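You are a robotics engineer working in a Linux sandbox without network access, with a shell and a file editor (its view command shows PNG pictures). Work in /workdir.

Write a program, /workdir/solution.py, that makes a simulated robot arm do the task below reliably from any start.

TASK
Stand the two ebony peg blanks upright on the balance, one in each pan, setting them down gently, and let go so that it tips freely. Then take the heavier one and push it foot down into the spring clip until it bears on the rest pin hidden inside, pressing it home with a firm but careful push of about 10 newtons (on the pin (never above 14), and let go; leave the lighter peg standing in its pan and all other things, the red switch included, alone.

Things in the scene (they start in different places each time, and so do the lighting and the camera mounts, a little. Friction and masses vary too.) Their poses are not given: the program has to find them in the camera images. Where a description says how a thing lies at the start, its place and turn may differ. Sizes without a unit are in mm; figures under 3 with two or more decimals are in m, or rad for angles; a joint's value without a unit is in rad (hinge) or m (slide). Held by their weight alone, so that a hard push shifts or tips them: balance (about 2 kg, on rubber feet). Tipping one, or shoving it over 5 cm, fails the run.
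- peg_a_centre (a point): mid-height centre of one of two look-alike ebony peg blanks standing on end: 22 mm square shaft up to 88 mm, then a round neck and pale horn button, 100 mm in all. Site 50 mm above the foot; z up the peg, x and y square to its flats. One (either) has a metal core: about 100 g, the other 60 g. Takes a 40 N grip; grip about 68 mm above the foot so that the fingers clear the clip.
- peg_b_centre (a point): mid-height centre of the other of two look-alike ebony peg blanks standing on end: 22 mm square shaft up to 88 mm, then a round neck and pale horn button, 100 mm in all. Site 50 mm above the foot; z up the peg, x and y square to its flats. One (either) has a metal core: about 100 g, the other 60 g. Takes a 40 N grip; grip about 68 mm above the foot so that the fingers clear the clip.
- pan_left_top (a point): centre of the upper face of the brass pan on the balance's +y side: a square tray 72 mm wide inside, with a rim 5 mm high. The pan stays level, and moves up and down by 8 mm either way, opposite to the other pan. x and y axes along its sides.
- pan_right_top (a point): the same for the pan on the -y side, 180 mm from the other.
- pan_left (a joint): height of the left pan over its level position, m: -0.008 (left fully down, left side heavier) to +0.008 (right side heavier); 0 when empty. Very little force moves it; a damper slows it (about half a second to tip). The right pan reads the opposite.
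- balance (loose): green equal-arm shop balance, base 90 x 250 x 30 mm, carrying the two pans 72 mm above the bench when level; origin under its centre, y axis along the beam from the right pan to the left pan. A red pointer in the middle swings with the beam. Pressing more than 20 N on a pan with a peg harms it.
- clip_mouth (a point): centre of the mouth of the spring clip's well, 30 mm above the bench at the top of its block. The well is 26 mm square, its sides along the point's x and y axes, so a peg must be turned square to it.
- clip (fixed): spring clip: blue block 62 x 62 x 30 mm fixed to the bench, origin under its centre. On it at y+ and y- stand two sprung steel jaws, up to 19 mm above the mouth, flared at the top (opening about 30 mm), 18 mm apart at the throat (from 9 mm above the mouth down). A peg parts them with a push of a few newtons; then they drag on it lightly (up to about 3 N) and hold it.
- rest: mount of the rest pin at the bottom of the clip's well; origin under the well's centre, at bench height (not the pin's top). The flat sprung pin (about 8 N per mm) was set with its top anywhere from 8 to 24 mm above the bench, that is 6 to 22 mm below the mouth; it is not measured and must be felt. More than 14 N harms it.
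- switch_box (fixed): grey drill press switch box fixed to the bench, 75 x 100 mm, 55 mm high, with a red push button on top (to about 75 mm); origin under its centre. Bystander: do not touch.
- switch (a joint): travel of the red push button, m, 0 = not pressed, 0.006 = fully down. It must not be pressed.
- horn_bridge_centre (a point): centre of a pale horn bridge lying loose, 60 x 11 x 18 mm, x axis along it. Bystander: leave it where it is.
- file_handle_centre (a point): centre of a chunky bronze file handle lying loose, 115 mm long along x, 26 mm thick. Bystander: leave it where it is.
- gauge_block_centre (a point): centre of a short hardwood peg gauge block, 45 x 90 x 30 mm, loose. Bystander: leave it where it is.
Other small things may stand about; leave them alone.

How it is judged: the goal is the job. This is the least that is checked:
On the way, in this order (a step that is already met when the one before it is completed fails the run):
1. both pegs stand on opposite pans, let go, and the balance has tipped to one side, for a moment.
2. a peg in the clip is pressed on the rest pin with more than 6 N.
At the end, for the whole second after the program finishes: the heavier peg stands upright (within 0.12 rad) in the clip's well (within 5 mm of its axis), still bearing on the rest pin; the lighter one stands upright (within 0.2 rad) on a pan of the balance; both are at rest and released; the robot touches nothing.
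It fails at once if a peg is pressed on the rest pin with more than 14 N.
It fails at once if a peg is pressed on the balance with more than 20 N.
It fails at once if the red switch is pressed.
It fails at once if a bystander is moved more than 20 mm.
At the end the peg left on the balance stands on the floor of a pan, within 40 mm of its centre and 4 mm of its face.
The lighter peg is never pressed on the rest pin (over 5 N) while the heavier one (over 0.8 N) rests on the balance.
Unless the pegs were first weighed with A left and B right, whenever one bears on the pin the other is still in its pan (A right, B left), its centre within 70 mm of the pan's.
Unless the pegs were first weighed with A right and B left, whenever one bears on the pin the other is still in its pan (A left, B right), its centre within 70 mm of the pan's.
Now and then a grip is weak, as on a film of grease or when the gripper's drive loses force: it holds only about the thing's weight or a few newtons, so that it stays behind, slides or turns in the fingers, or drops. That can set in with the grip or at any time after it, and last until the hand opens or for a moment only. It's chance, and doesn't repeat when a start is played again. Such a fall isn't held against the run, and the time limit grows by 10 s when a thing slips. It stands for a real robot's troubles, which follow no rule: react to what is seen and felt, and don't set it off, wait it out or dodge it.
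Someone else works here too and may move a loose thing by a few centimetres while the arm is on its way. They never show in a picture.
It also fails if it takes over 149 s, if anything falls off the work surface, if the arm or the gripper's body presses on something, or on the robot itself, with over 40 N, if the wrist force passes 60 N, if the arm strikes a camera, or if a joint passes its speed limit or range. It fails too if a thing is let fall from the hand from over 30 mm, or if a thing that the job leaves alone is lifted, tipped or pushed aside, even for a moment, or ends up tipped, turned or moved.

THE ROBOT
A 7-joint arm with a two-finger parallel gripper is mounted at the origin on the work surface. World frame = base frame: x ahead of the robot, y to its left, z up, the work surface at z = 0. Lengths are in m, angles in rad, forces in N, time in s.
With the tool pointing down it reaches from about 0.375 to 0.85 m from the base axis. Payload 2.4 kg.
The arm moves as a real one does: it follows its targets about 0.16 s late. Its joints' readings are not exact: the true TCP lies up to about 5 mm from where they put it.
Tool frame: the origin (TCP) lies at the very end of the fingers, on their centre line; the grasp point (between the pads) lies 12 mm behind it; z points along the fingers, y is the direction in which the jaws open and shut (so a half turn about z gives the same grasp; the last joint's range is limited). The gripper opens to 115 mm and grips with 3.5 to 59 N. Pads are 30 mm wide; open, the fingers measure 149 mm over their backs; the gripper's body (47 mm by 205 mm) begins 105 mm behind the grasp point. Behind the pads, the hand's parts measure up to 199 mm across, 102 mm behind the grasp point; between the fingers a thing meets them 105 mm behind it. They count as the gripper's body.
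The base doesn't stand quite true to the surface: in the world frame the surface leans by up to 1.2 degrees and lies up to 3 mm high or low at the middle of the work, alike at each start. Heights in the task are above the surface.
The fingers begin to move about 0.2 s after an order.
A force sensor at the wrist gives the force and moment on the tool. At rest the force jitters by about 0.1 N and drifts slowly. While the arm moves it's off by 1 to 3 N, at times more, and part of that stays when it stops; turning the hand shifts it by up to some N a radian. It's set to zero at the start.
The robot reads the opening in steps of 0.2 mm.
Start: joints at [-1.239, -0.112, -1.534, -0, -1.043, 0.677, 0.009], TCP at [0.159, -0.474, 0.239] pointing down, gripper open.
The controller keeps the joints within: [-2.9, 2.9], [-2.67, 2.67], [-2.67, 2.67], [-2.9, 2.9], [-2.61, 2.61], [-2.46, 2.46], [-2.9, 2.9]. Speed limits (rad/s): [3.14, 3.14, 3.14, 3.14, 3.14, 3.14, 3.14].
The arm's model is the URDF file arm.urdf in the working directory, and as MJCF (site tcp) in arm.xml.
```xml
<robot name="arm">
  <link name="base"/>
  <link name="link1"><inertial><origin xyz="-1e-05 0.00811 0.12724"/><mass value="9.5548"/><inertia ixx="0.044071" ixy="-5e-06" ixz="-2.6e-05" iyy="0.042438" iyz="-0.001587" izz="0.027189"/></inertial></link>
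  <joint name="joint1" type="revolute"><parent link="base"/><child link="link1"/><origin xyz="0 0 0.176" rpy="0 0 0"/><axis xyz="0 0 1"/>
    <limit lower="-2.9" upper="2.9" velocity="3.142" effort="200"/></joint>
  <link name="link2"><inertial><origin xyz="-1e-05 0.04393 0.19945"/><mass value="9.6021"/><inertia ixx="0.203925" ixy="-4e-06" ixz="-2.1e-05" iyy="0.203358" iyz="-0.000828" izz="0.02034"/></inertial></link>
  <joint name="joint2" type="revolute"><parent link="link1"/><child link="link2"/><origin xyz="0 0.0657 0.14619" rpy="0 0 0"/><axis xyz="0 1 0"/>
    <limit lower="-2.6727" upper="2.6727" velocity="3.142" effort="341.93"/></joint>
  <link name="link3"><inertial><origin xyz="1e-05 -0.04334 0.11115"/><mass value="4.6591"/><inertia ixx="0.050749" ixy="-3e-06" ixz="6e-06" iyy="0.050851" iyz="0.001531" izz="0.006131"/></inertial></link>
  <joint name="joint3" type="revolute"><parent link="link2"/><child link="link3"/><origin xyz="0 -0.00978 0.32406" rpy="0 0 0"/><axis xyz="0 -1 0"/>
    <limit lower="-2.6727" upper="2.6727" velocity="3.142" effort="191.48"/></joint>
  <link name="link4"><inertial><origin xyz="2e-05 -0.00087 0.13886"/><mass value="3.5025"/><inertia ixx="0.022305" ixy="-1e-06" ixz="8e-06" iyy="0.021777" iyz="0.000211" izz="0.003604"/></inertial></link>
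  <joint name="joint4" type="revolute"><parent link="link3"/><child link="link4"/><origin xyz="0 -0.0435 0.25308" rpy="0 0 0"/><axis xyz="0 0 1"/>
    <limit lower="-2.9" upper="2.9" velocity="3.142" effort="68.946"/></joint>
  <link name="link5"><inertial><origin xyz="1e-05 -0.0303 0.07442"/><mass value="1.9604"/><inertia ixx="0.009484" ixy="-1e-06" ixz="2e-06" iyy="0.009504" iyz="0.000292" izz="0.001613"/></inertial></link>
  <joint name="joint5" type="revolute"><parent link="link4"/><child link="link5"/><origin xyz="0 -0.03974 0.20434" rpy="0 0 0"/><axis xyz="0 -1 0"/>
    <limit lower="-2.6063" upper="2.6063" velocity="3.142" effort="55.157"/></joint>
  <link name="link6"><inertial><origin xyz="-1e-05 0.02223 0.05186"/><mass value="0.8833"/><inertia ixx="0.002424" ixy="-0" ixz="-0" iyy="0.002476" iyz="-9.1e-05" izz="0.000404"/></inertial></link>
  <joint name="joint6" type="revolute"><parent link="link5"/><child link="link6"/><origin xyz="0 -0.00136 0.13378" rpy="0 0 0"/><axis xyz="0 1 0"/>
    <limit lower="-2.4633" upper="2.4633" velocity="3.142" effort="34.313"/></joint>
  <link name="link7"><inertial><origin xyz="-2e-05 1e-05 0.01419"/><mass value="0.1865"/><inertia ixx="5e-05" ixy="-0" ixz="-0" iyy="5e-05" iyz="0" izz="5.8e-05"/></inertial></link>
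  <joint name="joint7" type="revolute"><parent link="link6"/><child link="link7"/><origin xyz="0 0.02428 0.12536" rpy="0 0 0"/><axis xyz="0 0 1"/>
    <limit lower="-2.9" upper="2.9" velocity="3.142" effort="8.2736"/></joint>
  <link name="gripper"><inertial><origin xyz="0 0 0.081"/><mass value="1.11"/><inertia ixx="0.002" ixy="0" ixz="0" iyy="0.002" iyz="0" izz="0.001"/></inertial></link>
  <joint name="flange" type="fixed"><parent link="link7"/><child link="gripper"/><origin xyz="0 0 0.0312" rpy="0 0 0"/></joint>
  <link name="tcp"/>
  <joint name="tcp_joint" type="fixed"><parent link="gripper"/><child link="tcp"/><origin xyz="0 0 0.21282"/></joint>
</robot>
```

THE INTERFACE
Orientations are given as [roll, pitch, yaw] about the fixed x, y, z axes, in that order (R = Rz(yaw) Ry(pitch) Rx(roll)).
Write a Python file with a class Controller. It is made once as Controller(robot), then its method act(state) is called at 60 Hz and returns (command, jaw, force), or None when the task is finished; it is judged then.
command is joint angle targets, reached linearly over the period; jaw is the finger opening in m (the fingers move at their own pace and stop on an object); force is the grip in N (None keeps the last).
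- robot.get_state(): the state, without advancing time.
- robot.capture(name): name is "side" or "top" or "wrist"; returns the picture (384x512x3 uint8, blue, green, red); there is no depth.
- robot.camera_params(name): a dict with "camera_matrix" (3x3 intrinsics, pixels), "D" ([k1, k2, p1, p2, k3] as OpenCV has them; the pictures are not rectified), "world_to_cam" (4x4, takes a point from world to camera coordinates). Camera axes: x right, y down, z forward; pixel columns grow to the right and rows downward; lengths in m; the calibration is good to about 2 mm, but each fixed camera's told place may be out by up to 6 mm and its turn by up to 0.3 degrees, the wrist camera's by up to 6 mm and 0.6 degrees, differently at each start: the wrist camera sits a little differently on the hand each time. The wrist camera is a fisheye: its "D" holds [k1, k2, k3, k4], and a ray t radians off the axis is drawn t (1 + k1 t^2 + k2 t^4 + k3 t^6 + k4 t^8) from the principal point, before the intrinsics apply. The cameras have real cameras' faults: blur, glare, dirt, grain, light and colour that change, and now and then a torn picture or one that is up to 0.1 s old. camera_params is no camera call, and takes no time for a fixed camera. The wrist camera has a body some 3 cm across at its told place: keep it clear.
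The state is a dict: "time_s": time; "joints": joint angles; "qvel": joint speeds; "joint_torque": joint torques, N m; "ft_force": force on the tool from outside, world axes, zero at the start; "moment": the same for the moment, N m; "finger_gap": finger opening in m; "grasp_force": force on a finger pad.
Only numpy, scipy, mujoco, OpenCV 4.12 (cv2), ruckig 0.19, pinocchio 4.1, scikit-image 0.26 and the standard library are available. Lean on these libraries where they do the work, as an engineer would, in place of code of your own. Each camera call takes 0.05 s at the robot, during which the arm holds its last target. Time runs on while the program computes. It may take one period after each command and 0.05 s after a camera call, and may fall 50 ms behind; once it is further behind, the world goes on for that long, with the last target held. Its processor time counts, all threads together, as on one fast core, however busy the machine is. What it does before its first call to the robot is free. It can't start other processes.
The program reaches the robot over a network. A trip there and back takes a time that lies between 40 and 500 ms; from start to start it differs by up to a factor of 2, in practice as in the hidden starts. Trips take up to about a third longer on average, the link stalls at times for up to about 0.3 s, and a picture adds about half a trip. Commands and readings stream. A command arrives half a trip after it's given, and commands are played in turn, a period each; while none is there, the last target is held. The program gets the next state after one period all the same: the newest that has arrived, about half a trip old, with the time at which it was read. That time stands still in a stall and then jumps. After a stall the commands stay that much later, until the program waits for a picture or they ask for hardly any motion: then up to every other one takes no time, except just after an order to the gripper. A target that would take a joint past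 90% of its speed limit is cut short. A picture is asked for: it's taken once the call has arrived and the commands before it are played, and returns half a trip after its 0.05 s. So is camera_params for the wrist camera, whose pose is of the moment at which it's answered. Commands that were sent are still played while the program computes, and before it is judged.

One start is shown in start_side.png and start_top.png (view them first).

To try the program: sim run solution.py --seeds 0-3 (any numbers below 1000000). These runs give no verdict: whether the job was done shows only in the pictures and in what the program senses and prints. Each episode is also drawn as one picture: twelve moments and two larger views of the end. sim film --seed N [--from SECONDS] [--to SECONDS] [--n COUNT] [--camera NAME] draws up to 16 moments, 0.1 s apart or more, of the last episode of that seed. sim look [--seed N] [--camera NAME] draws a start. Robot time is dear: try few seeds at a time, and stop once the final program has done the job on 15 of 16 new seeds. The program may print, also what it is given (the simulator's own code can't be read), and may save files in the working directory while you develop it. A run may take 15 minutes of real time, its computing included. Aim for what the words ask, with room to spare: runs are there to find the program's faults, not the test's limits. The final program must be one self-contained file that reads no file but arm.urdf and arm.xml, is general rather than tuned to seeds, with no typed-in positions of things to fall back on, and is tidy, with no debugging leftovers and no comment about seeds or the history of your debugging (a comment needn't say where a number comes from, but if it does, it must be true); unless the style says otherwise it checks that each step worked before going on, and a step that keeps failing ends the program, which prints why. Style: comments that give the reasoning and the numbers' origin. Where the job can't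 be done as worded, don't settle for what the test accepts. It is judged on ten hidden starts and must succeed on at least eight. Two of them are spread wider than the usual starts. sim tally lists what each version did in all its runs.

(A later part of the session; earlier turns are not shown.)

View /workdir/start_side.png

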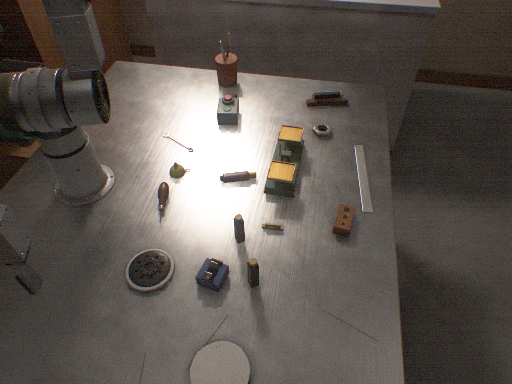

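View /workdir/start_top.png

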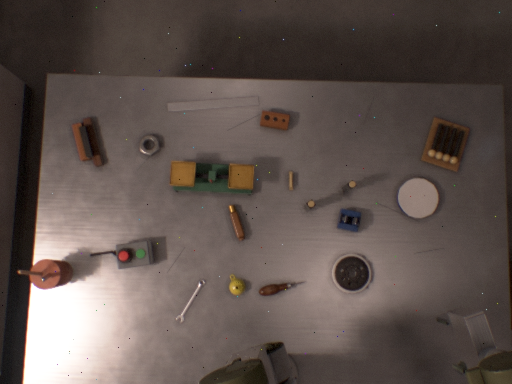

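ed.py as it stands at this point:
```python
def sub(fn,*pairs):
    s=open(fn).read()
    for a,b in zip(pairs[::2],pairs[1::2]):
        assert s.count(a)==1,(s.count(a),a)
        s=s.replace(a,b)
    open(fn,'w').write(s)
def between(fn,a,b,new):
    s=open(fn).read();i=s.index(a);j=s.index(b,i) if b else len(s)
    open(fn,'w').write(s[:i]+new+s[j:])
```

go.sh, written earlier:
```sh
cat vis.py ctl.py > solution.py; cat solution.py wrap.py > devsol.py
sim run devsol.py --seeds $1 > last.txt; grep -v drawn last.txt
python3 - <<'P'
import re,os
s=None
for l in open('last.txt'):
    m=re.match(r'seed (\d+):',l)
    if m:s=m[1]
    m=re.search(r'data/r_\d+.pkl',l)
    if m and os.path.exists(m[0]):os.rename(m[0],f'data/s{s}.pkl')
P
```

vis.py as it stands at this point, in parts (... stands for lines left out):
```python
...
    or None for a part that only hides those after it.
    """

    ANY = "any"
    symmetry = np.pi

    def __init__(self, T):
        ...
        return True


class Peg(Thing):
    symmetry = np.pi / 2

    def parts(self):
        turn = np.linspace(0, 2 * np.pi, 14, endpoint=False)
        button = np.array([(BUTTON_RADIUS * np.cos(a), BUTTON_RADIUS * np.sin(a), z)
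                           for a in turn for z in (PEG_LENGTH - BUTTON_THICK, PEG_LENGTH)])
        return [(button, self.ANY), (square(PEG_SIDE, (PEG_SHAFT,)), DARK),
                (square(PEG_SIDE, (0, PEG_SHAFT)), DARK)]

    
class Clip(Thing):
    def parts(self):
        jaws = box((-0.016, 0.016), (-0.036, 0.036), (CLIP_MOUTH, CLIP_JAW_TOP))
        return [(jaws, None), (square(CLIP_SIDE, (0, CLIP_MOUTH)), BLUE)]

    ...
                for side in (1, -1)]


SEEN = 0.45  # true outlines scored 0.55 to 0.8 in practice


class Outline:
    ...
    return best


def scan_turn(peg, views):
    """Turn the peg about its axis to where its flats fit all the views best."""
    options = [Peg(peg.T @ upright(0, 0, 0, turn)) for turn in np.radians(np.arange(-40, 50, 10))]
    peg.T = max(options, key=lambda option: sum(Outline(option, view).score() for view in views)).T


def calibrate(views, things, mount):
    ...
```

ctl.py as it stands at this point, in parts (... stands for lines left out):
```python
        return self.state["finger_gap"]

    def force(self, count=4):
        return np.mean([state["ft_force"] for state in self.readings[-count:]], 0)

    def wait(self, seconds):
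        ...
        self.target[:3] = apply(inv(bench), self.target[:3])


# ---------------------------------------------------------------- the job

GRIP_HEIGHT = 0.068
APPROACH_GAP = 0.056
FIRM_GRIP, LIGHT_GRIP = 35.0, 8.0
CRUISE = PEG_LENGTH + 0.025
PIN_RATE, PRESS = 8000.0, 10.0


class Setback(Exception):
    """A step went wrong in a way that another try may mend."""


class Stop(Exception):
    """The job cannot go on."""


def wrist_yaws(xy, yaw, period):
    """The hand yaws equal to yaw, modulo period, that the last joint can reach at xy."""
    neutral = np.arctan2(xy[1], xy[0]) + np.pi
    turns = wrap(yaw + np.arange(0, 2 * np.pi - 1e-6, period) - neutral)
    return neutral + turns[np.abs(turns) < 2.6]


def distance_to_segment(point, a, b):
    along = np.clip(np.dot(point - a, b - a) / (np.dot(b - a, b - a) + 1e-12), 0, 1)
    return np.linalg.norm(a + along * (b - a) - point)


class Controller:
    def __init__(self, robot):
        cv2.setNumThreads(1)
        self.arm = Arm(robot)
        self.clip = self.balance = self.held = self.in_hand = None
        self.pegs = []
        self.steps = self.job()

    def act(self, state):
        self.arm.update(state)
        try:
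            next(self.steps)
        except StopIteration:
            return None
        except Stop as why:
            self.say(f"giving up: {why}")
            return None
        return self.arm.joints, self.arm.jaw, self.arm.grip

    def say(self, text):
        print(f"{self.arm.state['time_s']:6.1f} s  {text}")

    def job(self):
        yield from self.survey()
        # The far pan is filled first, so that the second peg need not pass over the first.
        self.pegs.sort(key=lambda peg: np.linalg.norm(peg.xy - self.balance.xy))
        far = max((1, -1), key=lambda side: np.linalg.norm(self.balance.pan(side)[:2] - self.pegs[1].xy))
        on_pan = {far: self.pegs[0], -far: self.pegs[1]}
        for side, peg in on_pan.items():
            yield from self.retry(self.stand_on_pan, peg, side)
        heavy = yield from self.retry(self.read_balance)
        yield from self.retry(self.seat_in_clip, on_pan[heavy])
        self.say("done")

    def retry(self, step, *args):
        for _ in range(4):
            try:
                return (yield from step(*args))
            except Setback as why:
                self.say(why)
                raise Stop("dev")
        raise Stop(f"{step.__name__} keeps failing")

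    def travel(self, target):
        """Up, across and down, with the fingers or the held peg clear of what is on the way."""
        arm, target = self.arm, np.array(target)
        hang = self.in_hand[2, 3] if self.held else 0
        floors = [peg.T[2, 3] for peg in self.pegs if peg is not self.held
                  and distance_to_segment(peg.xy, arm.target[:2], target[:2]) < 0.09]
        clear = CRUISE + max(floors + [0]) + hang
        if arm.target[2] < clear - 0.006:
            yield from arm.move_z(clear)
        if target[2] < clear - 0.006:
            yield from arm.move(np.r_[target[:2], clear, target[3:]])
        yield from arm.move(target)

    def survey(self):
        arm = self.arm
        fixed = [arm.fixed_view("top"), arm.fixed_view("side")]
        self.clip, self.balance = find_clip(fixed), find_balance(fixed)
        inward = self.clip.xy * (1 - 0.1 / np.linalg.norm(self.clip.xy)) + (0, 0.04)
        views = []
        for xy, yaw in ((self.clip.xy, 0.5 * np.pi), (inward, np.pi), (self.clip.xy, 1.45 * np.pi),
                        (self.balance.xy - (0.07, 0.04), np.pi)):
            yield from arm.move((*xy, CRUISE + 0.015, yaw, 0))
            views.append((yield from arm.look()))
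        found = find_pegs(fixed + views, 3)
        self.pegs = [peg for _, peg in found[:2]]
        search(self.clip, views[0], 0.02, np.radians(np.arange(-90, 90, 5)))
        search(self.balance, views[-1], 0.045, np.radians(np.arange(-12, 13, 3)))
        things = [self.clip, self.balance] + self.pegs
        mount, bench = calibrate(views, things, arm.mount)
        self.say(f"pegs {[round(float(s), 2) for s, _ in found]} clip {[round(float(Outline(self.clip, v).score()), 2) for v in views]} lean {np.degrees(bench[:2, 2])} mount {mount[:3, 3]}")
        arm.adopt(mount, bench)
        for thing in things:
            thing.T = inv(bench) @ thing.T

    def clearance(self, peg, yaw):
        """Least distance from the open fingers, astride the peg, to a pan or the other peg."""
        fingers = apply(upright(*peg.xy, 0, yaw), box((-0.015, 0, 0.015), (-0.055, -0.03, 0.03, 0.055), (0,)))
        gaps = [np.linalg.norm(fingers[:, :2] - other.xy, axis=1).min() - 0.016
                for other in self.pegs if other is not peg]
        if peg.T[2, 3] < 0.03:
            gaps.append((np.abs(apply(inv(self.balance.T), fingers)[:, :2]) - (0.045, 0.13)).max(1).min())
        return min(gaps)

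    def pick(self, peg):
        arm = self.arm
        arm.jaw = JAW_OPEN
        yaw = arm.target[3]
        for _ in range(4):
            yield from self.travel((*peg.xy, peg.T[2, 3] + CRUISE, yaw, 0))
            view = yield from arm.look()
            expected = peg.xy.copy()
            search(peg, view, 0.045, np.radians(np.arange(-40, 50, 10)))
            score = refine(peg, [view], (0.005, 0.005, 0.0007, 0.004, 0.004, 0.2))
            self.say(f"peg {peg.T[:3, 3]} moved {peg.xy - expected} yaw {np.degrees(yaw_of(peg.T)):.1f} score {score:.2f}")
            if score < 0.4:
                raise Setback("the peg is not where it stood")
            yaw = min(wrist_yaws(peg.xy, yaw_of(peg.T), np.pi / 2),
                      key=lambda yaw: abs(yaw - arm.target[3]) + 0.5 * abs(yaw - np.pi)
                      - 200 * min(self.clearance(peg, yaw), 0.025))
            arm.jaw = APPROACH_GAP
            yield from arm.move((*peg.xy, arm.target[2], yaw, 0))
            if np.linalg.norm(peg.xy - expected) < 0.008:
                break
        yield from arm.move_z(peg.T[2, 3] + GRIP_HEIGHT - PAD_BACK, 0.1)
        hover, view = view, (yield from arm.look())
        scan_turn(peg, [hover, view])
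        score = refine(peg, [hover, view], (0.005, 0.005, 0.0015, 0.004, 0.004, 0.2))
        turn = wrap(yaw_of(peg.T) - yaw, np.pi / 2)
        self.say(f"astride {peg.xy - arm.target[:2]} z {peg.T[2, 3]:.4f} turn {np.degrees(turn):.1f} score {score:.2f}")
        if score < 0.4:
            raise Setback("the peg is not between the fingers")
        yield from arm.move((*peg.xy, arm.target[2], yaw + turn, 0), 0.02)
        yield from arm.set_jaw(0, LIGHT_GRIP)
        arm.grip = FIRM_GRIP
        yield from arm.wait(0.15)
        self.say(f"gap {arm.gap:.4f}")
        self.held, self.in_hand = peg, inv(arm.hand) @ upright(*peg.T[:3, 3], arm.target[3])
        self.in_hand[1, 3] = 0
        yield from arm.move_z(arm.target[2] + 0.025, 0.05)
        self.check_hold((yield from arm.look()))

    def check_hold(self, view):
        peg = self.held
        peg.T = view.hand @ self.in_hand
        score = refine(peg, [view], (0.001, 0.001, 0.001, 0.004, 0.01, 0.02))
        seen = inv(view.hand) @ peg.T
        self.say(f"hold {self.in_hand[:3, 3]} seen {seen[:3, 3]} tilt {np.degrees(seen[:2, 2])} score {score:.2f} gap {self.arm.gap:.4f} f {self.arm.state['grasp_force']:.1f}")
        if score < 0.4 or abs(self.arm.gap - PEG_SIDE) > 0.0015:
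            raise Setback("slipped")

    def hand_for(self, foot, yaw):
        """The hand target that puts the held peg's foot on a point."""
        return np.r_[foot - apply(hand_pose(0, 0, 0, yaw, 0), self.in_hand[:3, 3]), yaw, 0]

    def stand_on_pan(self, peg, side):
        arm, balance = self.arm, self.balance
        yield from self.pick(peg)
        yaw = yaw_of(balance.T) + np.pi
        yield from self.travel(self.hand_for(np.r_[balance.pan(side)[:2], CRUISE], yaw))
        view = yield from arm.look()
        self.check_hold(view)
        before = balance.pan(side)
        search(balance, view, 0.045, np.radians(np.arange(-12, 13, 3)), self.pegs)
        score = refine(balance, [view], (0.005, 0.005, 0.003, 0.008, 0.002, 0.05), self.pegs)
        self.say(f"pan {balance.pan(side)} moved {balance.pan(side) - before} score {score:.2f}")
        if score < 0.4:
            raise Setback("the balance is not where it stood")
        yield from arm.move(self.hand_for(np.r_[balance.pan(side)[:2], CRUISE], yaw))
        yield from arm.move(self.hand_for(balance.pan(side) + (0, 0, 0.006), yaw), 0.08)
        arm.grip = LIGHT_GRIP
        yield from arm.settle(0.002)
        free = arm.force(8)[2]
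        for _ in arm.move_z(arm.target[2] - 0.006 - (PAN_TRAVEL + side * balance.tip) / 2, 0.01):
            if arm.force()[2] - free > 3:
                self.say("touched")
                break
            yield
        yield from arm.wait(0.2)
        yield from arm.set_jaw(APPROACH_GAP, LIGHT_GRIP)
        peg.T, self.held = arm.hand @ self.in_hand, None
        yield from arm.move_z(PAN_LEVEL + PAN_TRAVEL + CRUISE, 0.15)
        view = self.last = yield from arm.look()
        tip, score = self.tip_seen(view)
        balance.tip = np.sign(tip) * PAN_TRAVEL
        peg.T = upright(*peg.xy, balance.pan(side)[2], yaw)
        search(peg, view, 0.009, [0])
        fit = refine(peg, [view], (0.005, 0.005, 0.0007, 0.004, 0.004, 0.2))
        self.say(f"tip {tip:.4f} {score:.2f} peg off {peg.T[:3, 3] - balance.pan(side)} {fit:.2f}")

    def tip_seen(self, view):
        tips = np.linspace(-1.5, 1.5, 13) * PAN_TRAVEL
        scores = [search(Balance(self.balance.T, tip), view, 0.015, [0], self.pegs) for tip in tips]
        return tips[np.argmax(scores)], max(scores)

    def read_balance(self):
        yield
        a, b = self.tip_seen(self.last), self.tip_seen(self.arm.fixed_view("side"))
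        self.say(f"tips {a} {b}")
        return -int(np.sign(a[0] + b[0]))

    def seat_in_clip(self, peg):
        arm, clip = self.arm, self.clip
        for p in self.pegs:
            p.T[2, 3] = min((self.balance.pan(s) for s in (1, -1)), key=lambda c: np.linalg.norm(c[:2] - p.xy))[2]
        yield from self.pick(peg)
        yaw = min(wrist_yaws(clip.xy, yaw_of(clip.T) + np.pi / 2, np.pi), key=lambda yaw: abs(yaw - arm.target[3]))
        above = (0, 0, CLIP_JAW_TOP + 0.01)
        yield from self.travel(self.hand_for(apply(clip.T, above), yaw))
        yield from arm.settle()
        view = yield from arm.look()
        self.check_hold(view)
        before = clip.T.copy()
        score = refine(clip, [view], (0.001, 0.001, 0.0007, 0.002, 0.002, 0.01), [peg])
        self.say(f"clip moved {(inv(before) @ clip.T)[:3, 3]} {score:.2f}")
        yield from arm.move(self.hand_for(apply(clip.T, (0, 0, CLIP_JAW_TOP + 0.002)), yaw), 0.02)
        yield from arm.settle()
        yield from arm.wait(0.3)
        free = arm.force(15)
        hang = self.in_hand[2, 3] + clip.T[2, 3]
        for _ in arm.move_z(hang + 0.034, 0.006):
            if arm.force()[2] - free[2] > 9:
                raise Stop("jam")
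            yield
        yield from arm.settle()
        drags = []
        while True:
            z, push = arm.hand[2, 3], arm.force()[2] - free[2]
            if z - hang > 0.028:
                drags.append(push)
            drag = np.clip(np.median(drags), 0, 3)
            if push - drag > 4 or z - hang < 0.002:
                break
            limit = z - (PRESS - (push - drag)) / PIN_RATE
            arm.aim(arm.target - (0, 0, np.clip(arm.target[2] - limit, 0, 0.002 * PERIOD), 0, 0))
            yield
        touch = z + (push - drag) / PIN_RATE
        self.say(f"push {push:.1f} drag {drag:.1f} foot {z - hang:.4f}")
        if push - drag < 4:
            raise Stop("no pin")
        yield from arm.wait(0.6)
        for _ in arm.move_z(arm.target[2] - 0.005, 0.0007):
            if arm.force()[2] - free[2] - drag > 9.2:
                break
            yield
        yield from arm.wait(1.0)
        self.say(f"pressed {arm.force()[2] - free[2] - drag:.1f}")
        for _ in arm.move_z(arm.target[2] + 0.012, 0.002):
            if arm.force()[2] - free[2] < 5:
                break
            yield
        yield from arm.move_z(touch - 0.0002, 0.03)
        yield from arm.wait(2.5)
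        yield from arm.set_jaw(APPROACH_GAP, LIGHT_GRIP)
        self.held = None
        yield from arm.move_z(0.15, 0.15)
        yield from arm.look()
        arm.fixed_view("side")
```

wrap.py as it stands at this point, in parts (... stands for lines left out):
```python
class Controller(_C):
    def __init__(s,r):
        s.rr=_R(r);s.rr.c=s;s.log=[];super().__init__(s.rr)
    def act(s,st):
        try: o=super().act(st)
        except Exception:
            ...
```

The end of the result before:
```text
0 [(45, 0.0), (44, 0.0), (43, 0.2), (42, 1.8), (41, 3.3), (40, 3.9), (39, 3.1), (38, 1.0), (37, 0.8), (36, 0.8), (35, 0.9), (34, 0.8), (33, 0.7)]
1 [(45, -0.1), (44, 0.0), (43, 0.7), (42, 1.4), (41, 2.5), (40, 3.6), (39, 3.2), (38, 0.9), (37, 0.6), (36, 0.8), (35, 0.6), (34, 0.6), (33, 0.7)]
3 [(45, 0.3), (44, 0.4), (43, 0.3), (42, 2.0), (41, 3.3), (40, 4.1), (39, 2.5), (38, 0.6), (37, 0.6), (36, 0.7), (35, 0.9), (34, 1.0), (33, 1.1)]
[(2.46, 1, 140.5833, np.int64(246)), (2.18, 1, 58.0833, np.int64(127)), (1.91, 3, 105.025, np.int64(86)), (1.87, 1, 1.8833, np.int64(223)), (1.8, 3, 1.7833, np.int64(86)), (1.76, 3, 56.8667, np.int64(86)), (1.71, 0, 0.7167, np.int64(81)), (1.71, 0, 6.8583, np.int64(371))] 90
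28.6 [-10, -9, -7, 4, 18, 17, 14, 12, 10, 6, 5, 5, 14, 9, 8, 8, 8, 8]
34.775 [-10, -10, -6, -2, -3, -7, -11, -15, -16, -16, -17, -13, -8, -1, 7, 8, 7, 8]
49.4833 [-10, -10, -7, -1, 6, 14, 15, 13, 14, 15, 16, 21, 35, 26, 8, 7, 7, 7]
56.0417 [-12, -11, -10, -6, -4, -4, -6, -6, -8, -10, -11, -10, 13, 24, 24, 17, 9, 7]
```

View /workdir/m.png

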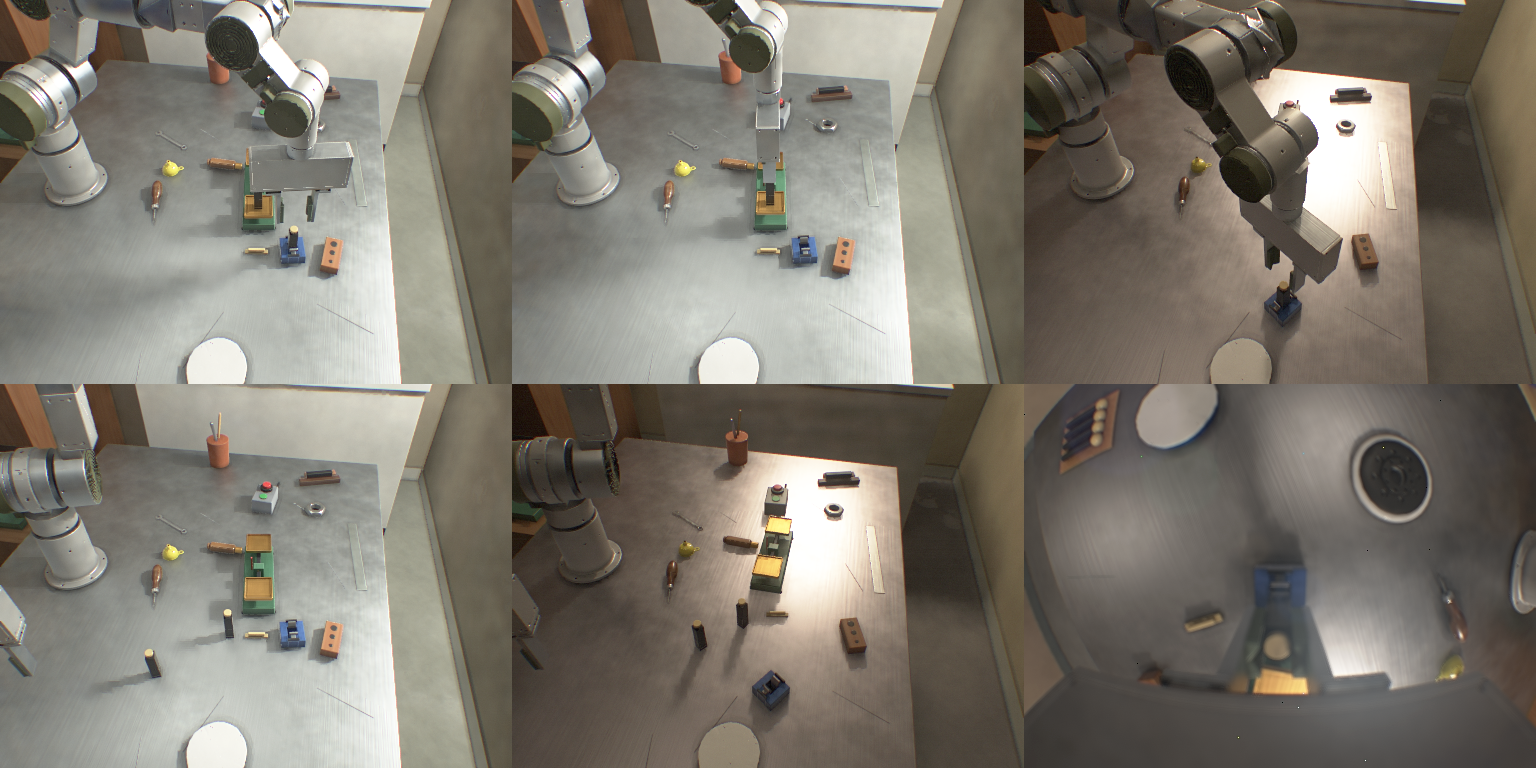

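```bash
cd /workdir; python3 - <<'E'
from ed import *
sub('vis.py','''
    
class Clip(Thing):''','''

class PegHead(Peg):
    """What shows of a peg whose shaft is down between the clip's jaws."""

    def parts(self):
        return super().parts()[:2]


class Clip(Thing):''','''    ANY = "any"
    symmetry = np.pi
''','''    ANY = "any"
''','''class Peg(Thing):
    symmetry = np.pi / 2

''','''class Peg(Thing):
    """Origin at the centre of the foot, z up the peg."""

    side = None  # of the pan it stands in

''',
'''def scan_turn(peg, views):
    """Turn the peg about its axis to where its flats fit all the views best."""
    options = [Peg(peg.T @ upright(0, 0, 0, turn)) for turn in np.radians(np.arange(-40, 50, 10))]
    peg.T = max(options, key=lambda option: sum(Outline(option, view).score() for view in views)).T
''','''def best_fit(options, views):
    return max(options, key=lambda option: sum(Outline(option, view).score() for view in views))


def scan_turn(peg, views):
    """Turn the peg about its axis to where its flats fit all the views best."""
    peg.T = best_fit([Peg(peg.T @ upright(0, 0, 0, turn)) for turn in PEG_TURNS], views).T
''','''SEEN = 0.45  # true outlines scored 0.55 to 0.8 in practice
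''','''SEEN = 0.42  # true outlines scored 0.5 to 0.8 in trials, bare bench under 0.3
PEG_TURNS = np.radians(np.arange(-40, 50, 10))
BALANCE_TURNS = np.radians(np.arange(-18, 19, 3))
''')
between('ctl.py','# ---------------------------------------------------------------- the job',None,'''# ---------------------------------------------------------------- the job

HANG = 0.068 - PAD_BACK  # from the fingertips down to the foot of a gripped peg
APPROACH_GAP, LOOSE_GAP = 0.056, 0.040  # both clear the shaft's 31 mm diagonal
# The light grip lets a peg slide before it can press a pan with 20 N.
FIRM_GRIP, LIGHT_GRIP = 35.0, 8.0
HEADROOM = 0.025  # the hand strays up to 8 mm from a fast path
HOVER = PEG_LENGTH + HEADROOM
POINTER_TOP = 0.118  # of the balance, measured in wrist pictures
MOVED_BY = 0.051  # how far to look for a thing that someone has shifted
PRESS = 10.0
ON_SUPPORT = (0.005, 0.005, 0.001, 0.004, 0.004, 0.2)  # doubt in a standing peg's pose


class Setback(Exception):
    """A step went wrong in a way that another try may mend."""


class Stop(Exception):
    """The job cannot go on."""


def wrist_yaws(xy, yaw, period):
    """The hand yaws equal to yaw, modulo period, that the last joint can reach at xy."""
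    neutral = np.arctan2(xy[1], xy[0]) + np.pi
    turns = wrap(yaw + np.arange(0, 2 * np.pi - 1e-6, period) - neutral)
    return neutral + turns[np.abs(turns) < 2.6]


def in_reach(xy):
    radius = np.linalg.norm(xy)
    return xy * np.clip(radius, 0.38, 0.82) / radius


def distance_to_segment(point, a, b):
    along = np.clip(np.dot(point - a, b - a) / (np.dot(b - a, b - a) + 1e-12), 0, 1)
    return np.linalg.norm(a + along * (b - a) - point)


class Controller:
    def __init__(self, robot):
        cv2.setNumThreads(1)
        self.arm = Arm(robot)
        self.clip = self.balance = None
        self.pegs = []
        self.held = self.in_hand = None  # the gripped peg, and its pose in the tool frame
        self.steps = self.job()

    def act(self, state):
        self.arm.update(state)
        try:
            next(self.steps)
        except StopIteration:
            return None
        except Stop as why:
            self.say(f"giving up: {why}")
            return None
        return self.arm.joints, self.arm.jaw, self.arm.grip

    def say(self, text):
        print(f"{self.arm.state['time_s']:6.1f} s  {text}")

    def job(self):
        yield from self.retry(self.survey)
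        # The far pan is filled first, so that the second peg need not pass over the first.
        first, second = sorted(self.pegs, key=lambda peg: np.linalg.norm(peg.xy - self.balance.xy))
        far = max((1, -1), key=lambda side: np.linalg.norm(self.balance.pan(side)[:2] - second.xy))
        yield from self.retry(self.stand_on_pan, first, far)
        yield from self.retry(self.stand_on_pan, second, -far)
        low = yield from self.retry(self.read_balance)
        heavy, light = (first, second) if low == far else (second, first)
        yield from self.retry(self.seat_in_clip, heavy, light)
        self.say("done")

    def retry(self, step, *args):
        for _ in range(4):
            try:
                return (yield from step(*args))
            except Setback as why:
                self.say(f"setback: {why}")
        raise Stop(f"{step.__name__} keeps failing")

    # ------------------------------------------------------------ getting about

    def travel(self, target):
        """Up, across and down, with the fingers or the held peg clear of what is on the way."""
        arm, target = self.arm, np.array(target)
        tops = [(peg.xy, peg.T[2, 3] + PEG_LENGTH) for peg in self.pegs if peg is not self.held]
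        tops.append((self.balance.xy, POINTER_TOP))
        near = [top for xy, top in tops if distance_to_segment(xy, arm.target[:2], target[:2]) < 0.08]
        clear = max(near + [PEG_LENGTH]) + HEADROOM + (self.in_hand[2, 3] if self.held else 0)
        if arm.target[2] < clear - 0.006:
            yield from arm.move_z(clear)
        if target[2] < clear - 0.006:
            yield from arm.move(np.r_[target[:2], clear, target[3:]])
        yield from arm.move(target)

    def hand_for(self, foot, yaw):
        """The hand target that holds the peg upright with its foot on a point."""
        pitch = np.arctan2(-self.in_hand[0, 2], -self.in_hand[2, 2])
        return np.r_[foot - apply(hand_pose(0, 0, 0, yaw, pitch), self.in_hand[:3, 3]), yaw, pitch]

    def lower(self, z, speed, limit):
        """Descend to z unless the hand is pushed back by over limit newtons; return the pushes felt."""
        arm, free, pushes = self.arm, self.arm.force(8), [0.0]
        for _ in itertools.chain(arm.move_z(z, speed), arm.settle(0.002)):
            pushes.append(arm.force() - free)
            if pushes[-1] > limit:
                yield from arm.move_z(arm.hand[2, 3], 0.05)
                break
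            yield
        return pushes

    # ------------------------------------------------------------ looking

    def survey(self):
        """Find everything, and calibrate the wrist camera and the bench's plane on it."""
        arm = self.arm
        fixed = [arm.fixed_view("top"), arm.fixed_view("side")]
        clip, balance = self.clip, self.balance = find_clip(fixed), find_balance(fixed)
        views = []
        # The clip from opposite sides and from afar, for parallax; then the balance.
        for xy, yaw in ((clip.xy, 0.5 * np.pi), (clip.xy + (-0.1, 0.06), np.pi),
                        (clip.xy, 1.45 * np.pi), (balance.xy - (0.07, 0.04), np.pi)):
            yield from arm.move((*in_reach(xy), POINTER_TOP + HEADROOM, yaw, 0))
            views.append((yield from arm.look()))
        scores, self.pegs = zip(*find_pegs(fixed + views, 2))
        search(clip, views[0], 0.021, np.radians(np.arange(-90, 90, 5)))
        search(balance, views[-1], MOVED_BY, BALANCE_TURNS)
        things = [clip, balance, *self.pegs]
        mount, bench = calibrate(views, things, arm.mount)
        clip_score = np.median([Outline(clip, view).score() for view in views[:3]])
        if min(clip_score, Outline(balance, views[-1]).score()) < SEEN:
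            raise Setback("the clip or the balance was not recognised")
        arm.adopt(mount, bench)
        for thing in things:
            thing.T = inv(bench) @ thing.T
        self.say(f"found the clip, the balance and the pegs (peg scores {scores[0]:.2f}, {scores[1]:.2f})")

    def refit_balance(self, view):
        """Follow the balance, and the pegs on it, if it has been shifted; False if it is not seen."""
        balance, before = self.balance, self.balance.T
        search(balance, view, MOVED_BY, BALANCE_TURNS, self.pegs)
        if refine(balance, [view], (0.005, 0.005, 0.003, 0.008, 0.002, 0.05), self.pegs) < SEEN:
            balance.T = before
            return False
        for peg in self.pegs:
            if peg.side:
                peg.T = balance.T @ inv(before) @ peg.T
        return True

    def refit_tip(self, view):
        """Measure how far the balance has tipped; the pegs on it ride along.

        From above one pan, a full swing shifts the other by about ten pixels.
        """
        balance = self.balance
        tip = max(np.linspace(-1.5, 1.5, 13) * PAN_TRAVEL,
                  key=lambda tip: search(Balance(balance.T, tip), view, 0.012, [0], self.pegs))
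        balance.tip = np.sign(tip) * PAN_TRAVEL if abs(tip) > 0.4 * PAN_TRAVEL else 0.0
        for peg in self.pegs:
            if peg.side:
                peg.T[2, 3] = balance.pan(peg.side)[2]

    def see_standing(self, peg, view, radius):
        """Update a standing peg's pose from a view; False if it is not there."""
        seen = Peg(upright(*peg.T[:3, 3], yaw_of(peg.T)))
        others = [other for other in self.pegs if other is not peg]
        search(seen, view, radius, PEG_TURNS)
        score = refine(seen, [view], ON_SUPPORT)
        if score < SEEN or np.linalg.norm(seen.xy - others[0].xy) < PEG_SIDE:
            return False
        peg.T = seen.T
        return True

    def check_hold(self, view):
        """Measure where the peg sits in the fingers; return how far its foot has slipped."""
        peg = self.held
        if self.arm.gap < 0.012:
            self.held = None
            raise Setback("the peg was dropped")
        spread = (0.0015, 0.0015, 0.0015, 0.004, 0.01, 0.02)
        seen = Peg(view.hand @ self.in_hand)
        score = refine(seen, [view], spread)
        if score < 0.65:
            # Between flat pads it can only slide, or swing about the grasp point.
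            # Glare lowers every score, so a slip must fit clearly better to count.
            pad = pose((0, 0, -PAD_BACK))
            slips = [pad @ pose(rotvec=(0, swing, 0)) @ pose((0, 0, PAD_BACK + slide))
                     for swing in np.radians(np.arange(-15, 16, 3)) for slide in np.arange(0, 0.04, 0.003)]
            slipped = best_fit([Peg(view.hand @ slip @ self.in_hand) for slip in slips], [view])
            if refine(slipped, [view], spread) > max(score + 0.1, SEEN):
                seen = slipped
        before, self.in_hand, peg.T = self.in_hand, inv(view.hand) @ seen.T, seen.T
        return np.linalg.norm((self.in_hand - before)[:3, 3])

    # ------------------------------------------------------------ picking

    def clearance(self, peg, yaw):
        """Least distance from the open fingers, astride the peg, to the balance or the other peg."""
        fingers = box((-0.015, 0, 0.015), (-0.055, -0.03, 0.03, 0.055), (0,))
        fingers = apply(upright(*peg.xy, 0, yaw), fingers)
        gaps = [np.linalg.norm(fingers[:, :2] - other.xy, axis=1).min() - 0.016
                for other in self.pegs if other is not peg]
        if not peg.side:
            gaps.append((np.abs(apply(inv(self.balance.T), fingers)[:, :2]) - (0.045, 0.13)).max(1).min())
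        return min(gaps)

    def hover_over(self, peg):
        """Line the hand up over a standing peg and square to it; return the last view."""
        arm = self.arm
        arm.jaw = JAW_OPEN
        yaw = np.clip(arm.target[3], 0.5 * np.pi, 1.5 * np.pi)
        yield from self.travel((*peg.xy, peg.T[2, 3] + HOVER, yaw, 0))
        for _ in range(4):
            view, expected = (yield from arm.look()), peg.xy.copy()
            if not self.see_standing(peg, view, MOVED_BY):
                # Glare and lens dirt fall elsewhere once the hand has turned.
                yield from arm.move(arm.target + (0, 0, 0, np.sign(3.1 - arm.target[3]), 0))
                continue
            yaw = min(wrist_yaws(peg.xy, yaw_of(peg.T), np.pi / 2),
                      key=lambda yaw: abs(yaw - arm.target[3]) + 0.5 * abs(yaw - np.pi)
                      - 200 * min(self.clearance(peg, yaw), 0.025))
            yield from arm.move((*peg.xy, arm.target[2], yaw, 0))
            if np.linalg.norm(peg.xy - expected) < 0.006:
                return view
        raise Setback("the peg is not where it stood")

    def pick(self, peg):
        arm = self.arm
        hover = yield from self.hover_over(peg)
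        arm.jaw = APPROACH_GAP
        yield from arm.move_z(peg.T[2, 3] + HANG, 0.1)
        views = [hover, (yield from arm.look())]
        if not self.see_standing(peg, views[-1], 0.009):
            raise Setback("the peg is not between the fingers")
        if np.linalg.norm(peg.xy - arm.target[:2]) < 0.003:
            scan_turn(peg, views)
            refine(peg, views, ON_SUPPORT)
        yaw = arm.target[3] + wrap(yaw_of(peg.T) - arm.target[3], np.pi / 2)
        yield from arm.move((*peg.xy, arm.target[2], yaw, 0), 0.02)
        foot = peg.T[:3, 3].copy()
        yield from self.grip(peg)
        # A short trial lift: a peg that stays behind is still between the pads.
        yield from arm.move_z(arm.target[2] + 0.025, 0.05)
        slip = self.check_hold((yield from arm.look()))
        if slip > 0.004 or self.grip_is_weak():
            yield from self.set_down(foot, yaw)
            raise Setback("the grip was weak")
        peg.side = None

    def grip(self, peg):
        """Close lightly, so that the pads square the peg without a jolt, then firmly."""
        arm = self.arm
        yield from arm.set_jaw(0, LIGHT_GRIP)
        if abs(arm.gap - PEG_SIDE) > 0.004:
            yield from arm.set_jaw(APPROACH_GAP, LIGHT_GRIP)
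            raise Setback("the fingers did not close on the peg's flats")
        arm.grip = FIRM_GRIP
        yield from arm.wait(0.15)
        self.held, self.in_hand = peg, inv(arm.hand) @ upright(*peg.T[:3, 3], arm.target[3])
        self.in_hand[1, 3] = 0

    def grip_is_weak(self):
        return self.arm.state["grasp_force"] < LIGHT_GRIP / 2

    def let_go(self, opening):
        self.held.T = self.arm.hand @ self.in_hand
        self.held = None
        yield from self.arm.set_jaw(opening, LIGHT_GRIP)

    def set_down(self, foot, yaw, slowly=0.006):
        """Lower the peg's foot to a point, the last stretch at 1 cm/s, and open the hand."""
        arm, target = self.arm, self.hand_for(foot, yaw)
        yield from arm.move(np.r_[target[:2], min(target[2] + slowly, arm.target[2]), target[3:]], 0.08)
        arm.grip = LIGHT_GRIP
        yield from arm.settle(0.002)
        yield from self.lower(target[2], 0.01, 3)
        peg = self.held
        yield from self.let_go(APPROACH_GAP)
        peg.T = upright(*foot, yaw)

    # ------------------------------------------------------------ weighing

    def stand_on_pan(self, peg, side):
        arm, balance = self.arm, self.balance
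        if not self.held:
            yield from self.pick(peg)
        for _ in range(4):
            pan, yaw = balance.pan(side), yaw_of(balance.T) + np.pi
            yield from self.travel(self.hand_for(np.r_[pan[:2], POINTER_TOP + HEADROOM], yaw))
            view = yield from arm.look()
            self.check_hold(view)
            if self.refit_balance(view) and np.linalg.norm((balance.pan(side) - pan)[:2]) < 0.008:
                break
        else:
            raise Setback("the balance is not where it stood")
        # The pan gives way under the peg. Letting go halfway through its travel
        # leaves the peg neither in the air nor pressed on the balance's stop.
        sink = (PAN_TRAVEL + side * balance.tip) / 2
        yield from self.set_down(balance.pan(side) - (0, 0, sink), yaw, sink + 0.005)
        peg.side = side
        yield from arm.move_z(PAN_LEVEL + PAN_TRAVEL + HOVER, 0.15)
        for _ in range(2):
            view = yield from arm.look()
            self.refit_tip(view)
            if self.see_standing(peg, view, 0.024):
                self.say(f"a peg stands in the {'left' if side > 0 else 'right'} pan")
                return
        raise Setback("the peg is not standing in the pan")

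    def read_balance(self):
        """The side that has gone down, once two pictures in a row agree on it."""
        before = self.balance.tip
        self.refit_tip((yield from self.arm.look()))
        if before == 0 or self.balance.tip != before:
            raise Setback("the balance has not come to rest on one side")
        self.say(f"the {'left' if before < 0 else 'right'} peg is the heavier")
        return -int(np.sign(before))

    # ------------------------------------------------------------ the clip

    def seat_in_clip(self, peg, light):
        arm, clip = self.arm, self.clip
        if not self.held:
            yield from self.pick(peg)
        self.balance.tip = -light.side * PAN_TRAVEL
        light.T[2, 3] = self.balance.pan(light.side)[2]
        # The pads centre the peg across the clip, where the jaws give no guidance,
        # and this way round the fingers also stay clear of the jaws.
        yaw = min(wrist_yaws(clip.xy, yaw_of(clip.T) + np.pi / 2, np.pi),
                  key=lambda yaw: abs(yaw - arm.target[3]))
        yield from self.travel(self.hand_for(apply(clip.T, (0, 0, CLIP_JAW_TOP + HEADROOM)), yaw))
        # Peg and clip are measured in one picture, so the camera's errors cancel.
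        view = yield from arm.look()
        self.check_hold(view)
        refine(clip, [view], (0.001, 0.001, 0.0007, 0.002, 0.002, 0.01), [peg])
        yield from arm.move(self.hand_for(apply(clip.T, (0, 0, CLIP_JAW_TOP + 0.001)), yaw), 0.04)
        yield from arm.settle()
        yield from arm.wait(0.2)
        free, drags = arm.force(12), []
        for _ in range(4):
            if (yield from self.pass_jaws()) and (yield from self.press_home(free, drags)):
                break
            self.say("the peg slides in the fingers; taking a new grip")
            yield from self.regrip()
        else:
            raise Stop("the peg cannot be pressed home")
        yield from self.leave_on_pin()
        yield from arm.move_z(peg.T[2, 3] + HOVER + 0.02, 0.15)
        head = PegHead(peg.T)
        if search(head, (yield from arm.look()), 0.006, [0]) < SEEN:
            raise Stop("the peg is not seen upright in the clip")

    def foot_height(self):
        return (inv(self.clip.T) @ self.arm.hand @ self.in_hand)[2, 3]

    def pass_jaws(self):
        """Push the foot through the jaws to just over the mouth; False if it slid instead."""
        arm, height = self.arm, self.foot_height()
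        if height < CLIP_MOUTH + 0.006:
            return True
        pushes = yield from self.lower(arm.hand[2, 3] - height + CLIP_MOUTH + 0.003, 0.007, 9)
        if max(pushes) > 9:
            raise Setback("the peg jammed on the jaws")
        # Parting the jaws was measured at 4 N, falling to 1 N once the foot is past the throat.
        return max(pushes) - pushes[-1] > 1.2

    def creep(self, floor, lead):
        """Edge down to a hand height, yielding each period.

        The target never leads the last reading by more than lead, which
        bounds the push on the 8 N/mm pin however late the readings come.
        """
        arm = self.arm
        for _ in range(round(25 / PERIOD)):
            z = arm.hand[2, 3]
            if z < floor or self.grip_is_weak():
                return
            arm.aim(arm.target - (0, 0, np.clip(arm.target[2] - z + lead, 0, 2 * lead * PERIOD), 0, 0))
            yield

    def press_home(self, free, drags):
        """Feel for the pin and press on it; False if the peg slid in the fingers instead.

        free is the force with the peg hanging in the air. drags collects the
        jaws' friction, which the wrist feels but the pin does not.
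        """
        arm = self.arm
        floor = max(arm.hand[2, 3] - self.foot_height() + PIN_LOWEST - 0.005, CLIP_JAW_TOP + 0.004)
        for _ in self.creep(floor, 0.0014):
            drags.append(arm.force() - free)
            zero = free + np.clip(np.percentile(drags, 30), 0, 3)
            if arm.force() - zero > 2:
                break
            yield
        else:
            return False
        touch = self.foot_height()
        if touch > (CLIP_MOUTH + PIN_HIGHEST) / 2:
            raise Setback("the peg met the rim of the well")
        yield from arm.wait(0.7)
        # Above about 6 N the arm yields, and the force was measured to grow by
        # only 2 to 3 N per mm of target. At this speed the commands still on
        # their way then add a little over 1 N.
        for _ in arm.move_z(arm.target[2] - 0.006, 0.0007):
            if arm.force() - zero > PRESS - 1.2 or self.foot_height() < touch - 0.003:
                break
            yield
        yield from arm.wait(0.9)
        push = arm.force(8) - zero
        self.say(f"pressed the pin with {push:.1f} N, {1000 * touch:.0f} mm over the bench")
        return push > PRESS - 2

    def regrip(self):
        """Take a fresh grip, at the proper height, on the peg standing in the clip."""
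        arm, peg = self.arm, self.held
        view = yield from arm.look()
        yaw = arm.target[3]
        head = best_fit([PegHead(upright(*self.clip.xy, z, yaw))
                         for z in np.arange(PIN_LOWEST - 0.004, CLIP_JAW_TOP, 0.001)], [view])
        if refine(head, [view], (0.0003, 0.001, 0.002, 0.002, 0.002, 0.02)) < SEEN:
            raise Setback("the peg is not seen in the clip")
        yield from self.let_go(LOOSE_GAP)
        peg.T = head.T
        yield from arm.move((*self.clip.xy, peg.T[2, 3] + HANG, yaw, 0), 0.1)
        yield from self.grip(peg)
        yield from arm.settle()

    def leave_on_pin(self):
        """Let go so that the peg still bears on the pin.

        Friction in the joints keeps the arm from easing off smoothly, so the
        fingers open under load. The pin may then spring the peg up a little:
        a light second touch seats it again.
        """
        arm, peg = self.arm, self.held
        for _ in range(3):
            yield from arm.move_z(arm.hand[2, 3], 0.05)
            yield from self.let_go(LOOSE_GAP)
            yield from arm.wait(0.25)
            free = arm.force(10)
            yield from self.grip(peg)
            for _ in self.creep(arm.hand[2, 3] - 0.005, 0.0005):
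                if arm.force() - free > 2:
                    break
                yield
            if arm.force() - free > 2:
                yield from arm.move_z(arm.hand[2, 3], 0.05)
                yield from self.let_go(APPROACH_GAP)
                return
        yield from self.let_go(APPROACH_GAP)
        raise Stop("the peg does not rest on the pin")
''')
sub('ctl.py','''        return np.mean([state["ft_force"] for state in self.readings[-count:]], 0)''','''        """The upward force on the tool, averaged over the last readings."""
        return np.mean([state["ft_force"][2] for state in self.readings[-count:]])''')
sub('wrap.py','''    def act(s,st):''','''    def check_hold(s,v):
        r=super().check_hold(v);s.say(f"   hold slip {r*1e3:.1f} {s.in_hand[:3,3]*1e3} tilt {np.degrees(s.in_hand[0,2]):.1f} sc {Outline(s.held,v).score():.2f} gap {s.arm.gap:.4f} f {s.arm.state['grasp_force']:.1f}") if r>.0015 or Outline(s.held,v).score()<.5 else 0;return r
    def see_standing(s,p,v,r):
        a=p.xy.copy();o=super().see_standing(p,v,r);sc=Outline(p,v).score()
        if not o or sc<.55 or np.linalg.norm(p.xy-a)>.003:s.say(f"   stand {o} {(p.xy-a)*1e3} {sc:.2f}")
        return o
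    def act(s,st):''')
E
bash go.sh 4-7
```

```text
seed 4: ran (103.54 s, 3.29 s of it while the program computed)
  peaks (forces smoothed over 0.04 s; joint_speed as a share of its limit): {'wrist_N': 20.5, 'joint_speed': 0.56}
  printed:
      13.2 s  found the clip, the balance and the pegs (peg scores 0.72, 0.61)
      33.4 s  a peg stands in the left pan
      54.1 s  a peg stands in the right pan
      54.8 s  the left peg is the heavier
      69.1 s     hold slip 9.2 [-7.6595 -0.4152 58.9945] tilt 6.8 sc 0.72 gap 0.0218 f 35.0
      73.2 s  setback: the peg jammed on the jaws
      76.2 s     hold slip 10.2 [-16.8651  -1.2298  63.4046] tilt 13.4 sc 0.69 gap 0.0218 f 35.0
      81.2 s  setback: the peg jammed on the jaws
      84.1 s     hold slip 13.1 [-28.9035  -1.0623  58.3667] tilt 22.6 sc 0.63 gap 0.0218 f 35.0
      88.9 s  setback: the peg jammed on the jaws
      91.8 s     hold slip 16.2 [-44.1328  -1.0556  52.8762] tilt 33.2 sc 0.55 gap 0.0218 f 35.0
      96.8 s  the peg slides in the fingers; taking a new grip
     101.8 s  setback: the fingers did not close on the peg's flats
     101.8 s  giving up: seat_in_clip keeps failing
    data/r_61318.pkl
seed 5: ran (82.61 s, 2.55 s of it while the program computed)
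  peaks (forces smoothed over 0.04 s; joint_speed as a share of its limit): {'wrist_N': 18.72, 'joint_speed': 0.66}
  printed:
      11.3 s  found the clip, the balance and the pegs (peg scores 0.63, 0.62)
      20.4 s     hold slip 3.0 [-2.053   0.0089 57.1397] tilt -0.3 sc 0.76 gap 0.0218 f 35.0
      29.5 s  a peg stands in the left pan
      48.3 s  a peg stands in the right pan
      48.9 s  the right peg is the heavier
      59.7 s     hold slip 8.6 [-8.393   0.4538 57.6878] tilt 6.5 sc 0.78 gap 0.0221 f 35.0
      63.2 s  setback: the peg jammed on the jaws
      69.1 s  setback: the peg jammed on the jaws
      75.1 s  setback: the peg jammed on the jaws
      81.0 s  setback: the peg jammed on the jaws
      81.0 s  giving up: seat_in_clip keeps failing
    data/r_78846.pkl
seed 6: ran (84.55 s, 3.34 s of it while the program computed)
  peaks (forces smoothed over 0.04 s; joint_speed as a share of its limit): {'wrist_N': 20.15, 'joint_speed': 0.58}
  printed:
      11.8 s  found the clip, the balance and the pegs (peg scores 0.77, 0.59)
      30.8 s  a peg stands in the left pan
      49.2 s  a peg stands in the right pan
      49.8 s  the right peg is the heavier
      60.3 s     hold slip 7.3 [-6.76   -0.08   57.9481] tilt 5.3 sc 0.67 gap 0.0218 f 35.0
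      63.9 s  setback: the peg jammed on the jaws
      70.2 s  setback: the peg jammed on the jaws
      77.0 s  setback: the peg jammed on the jaws
      82.9 s  setback: the peg jammed on the jaws
      82.9 s  giving up: seat_in_clip keeps failing
    data/r_36921.pkl
seed 7: ran (103.86 s, 2.66 s of it while the program computed)
  peaks (forces smoothed over 0.04 s; joint_speed as a share of its limit): {'wrist_N': 12.16, 'joint_speed': 0.66}
  printed:
      14.2 s  found the clip, the balance and the pegs (peg scores 0.78, 0.65)
      35.6 s  a peg stands in the left pan
      57.4 s  a peg stands in the right pan
      58.2 s  the right peg is the heavier
      70.9 s     hold slip 5.4 [-4.7619 -0.5687 57.2637] tilt 3.7 sc 0.77 gap 0.0218 f 35.0
      78.7 s  setback: the peg met the rim of the well
      89.2 s  setback: the peg met the rim of the well
      95.7 s  setback: the peg jammed on the jaws
     102.1 s  setback: the peg jammed on the jaws
     102.1 s  giving up: seat_in_clip keeps failing
    data/r_4891.pkl
4 run
```

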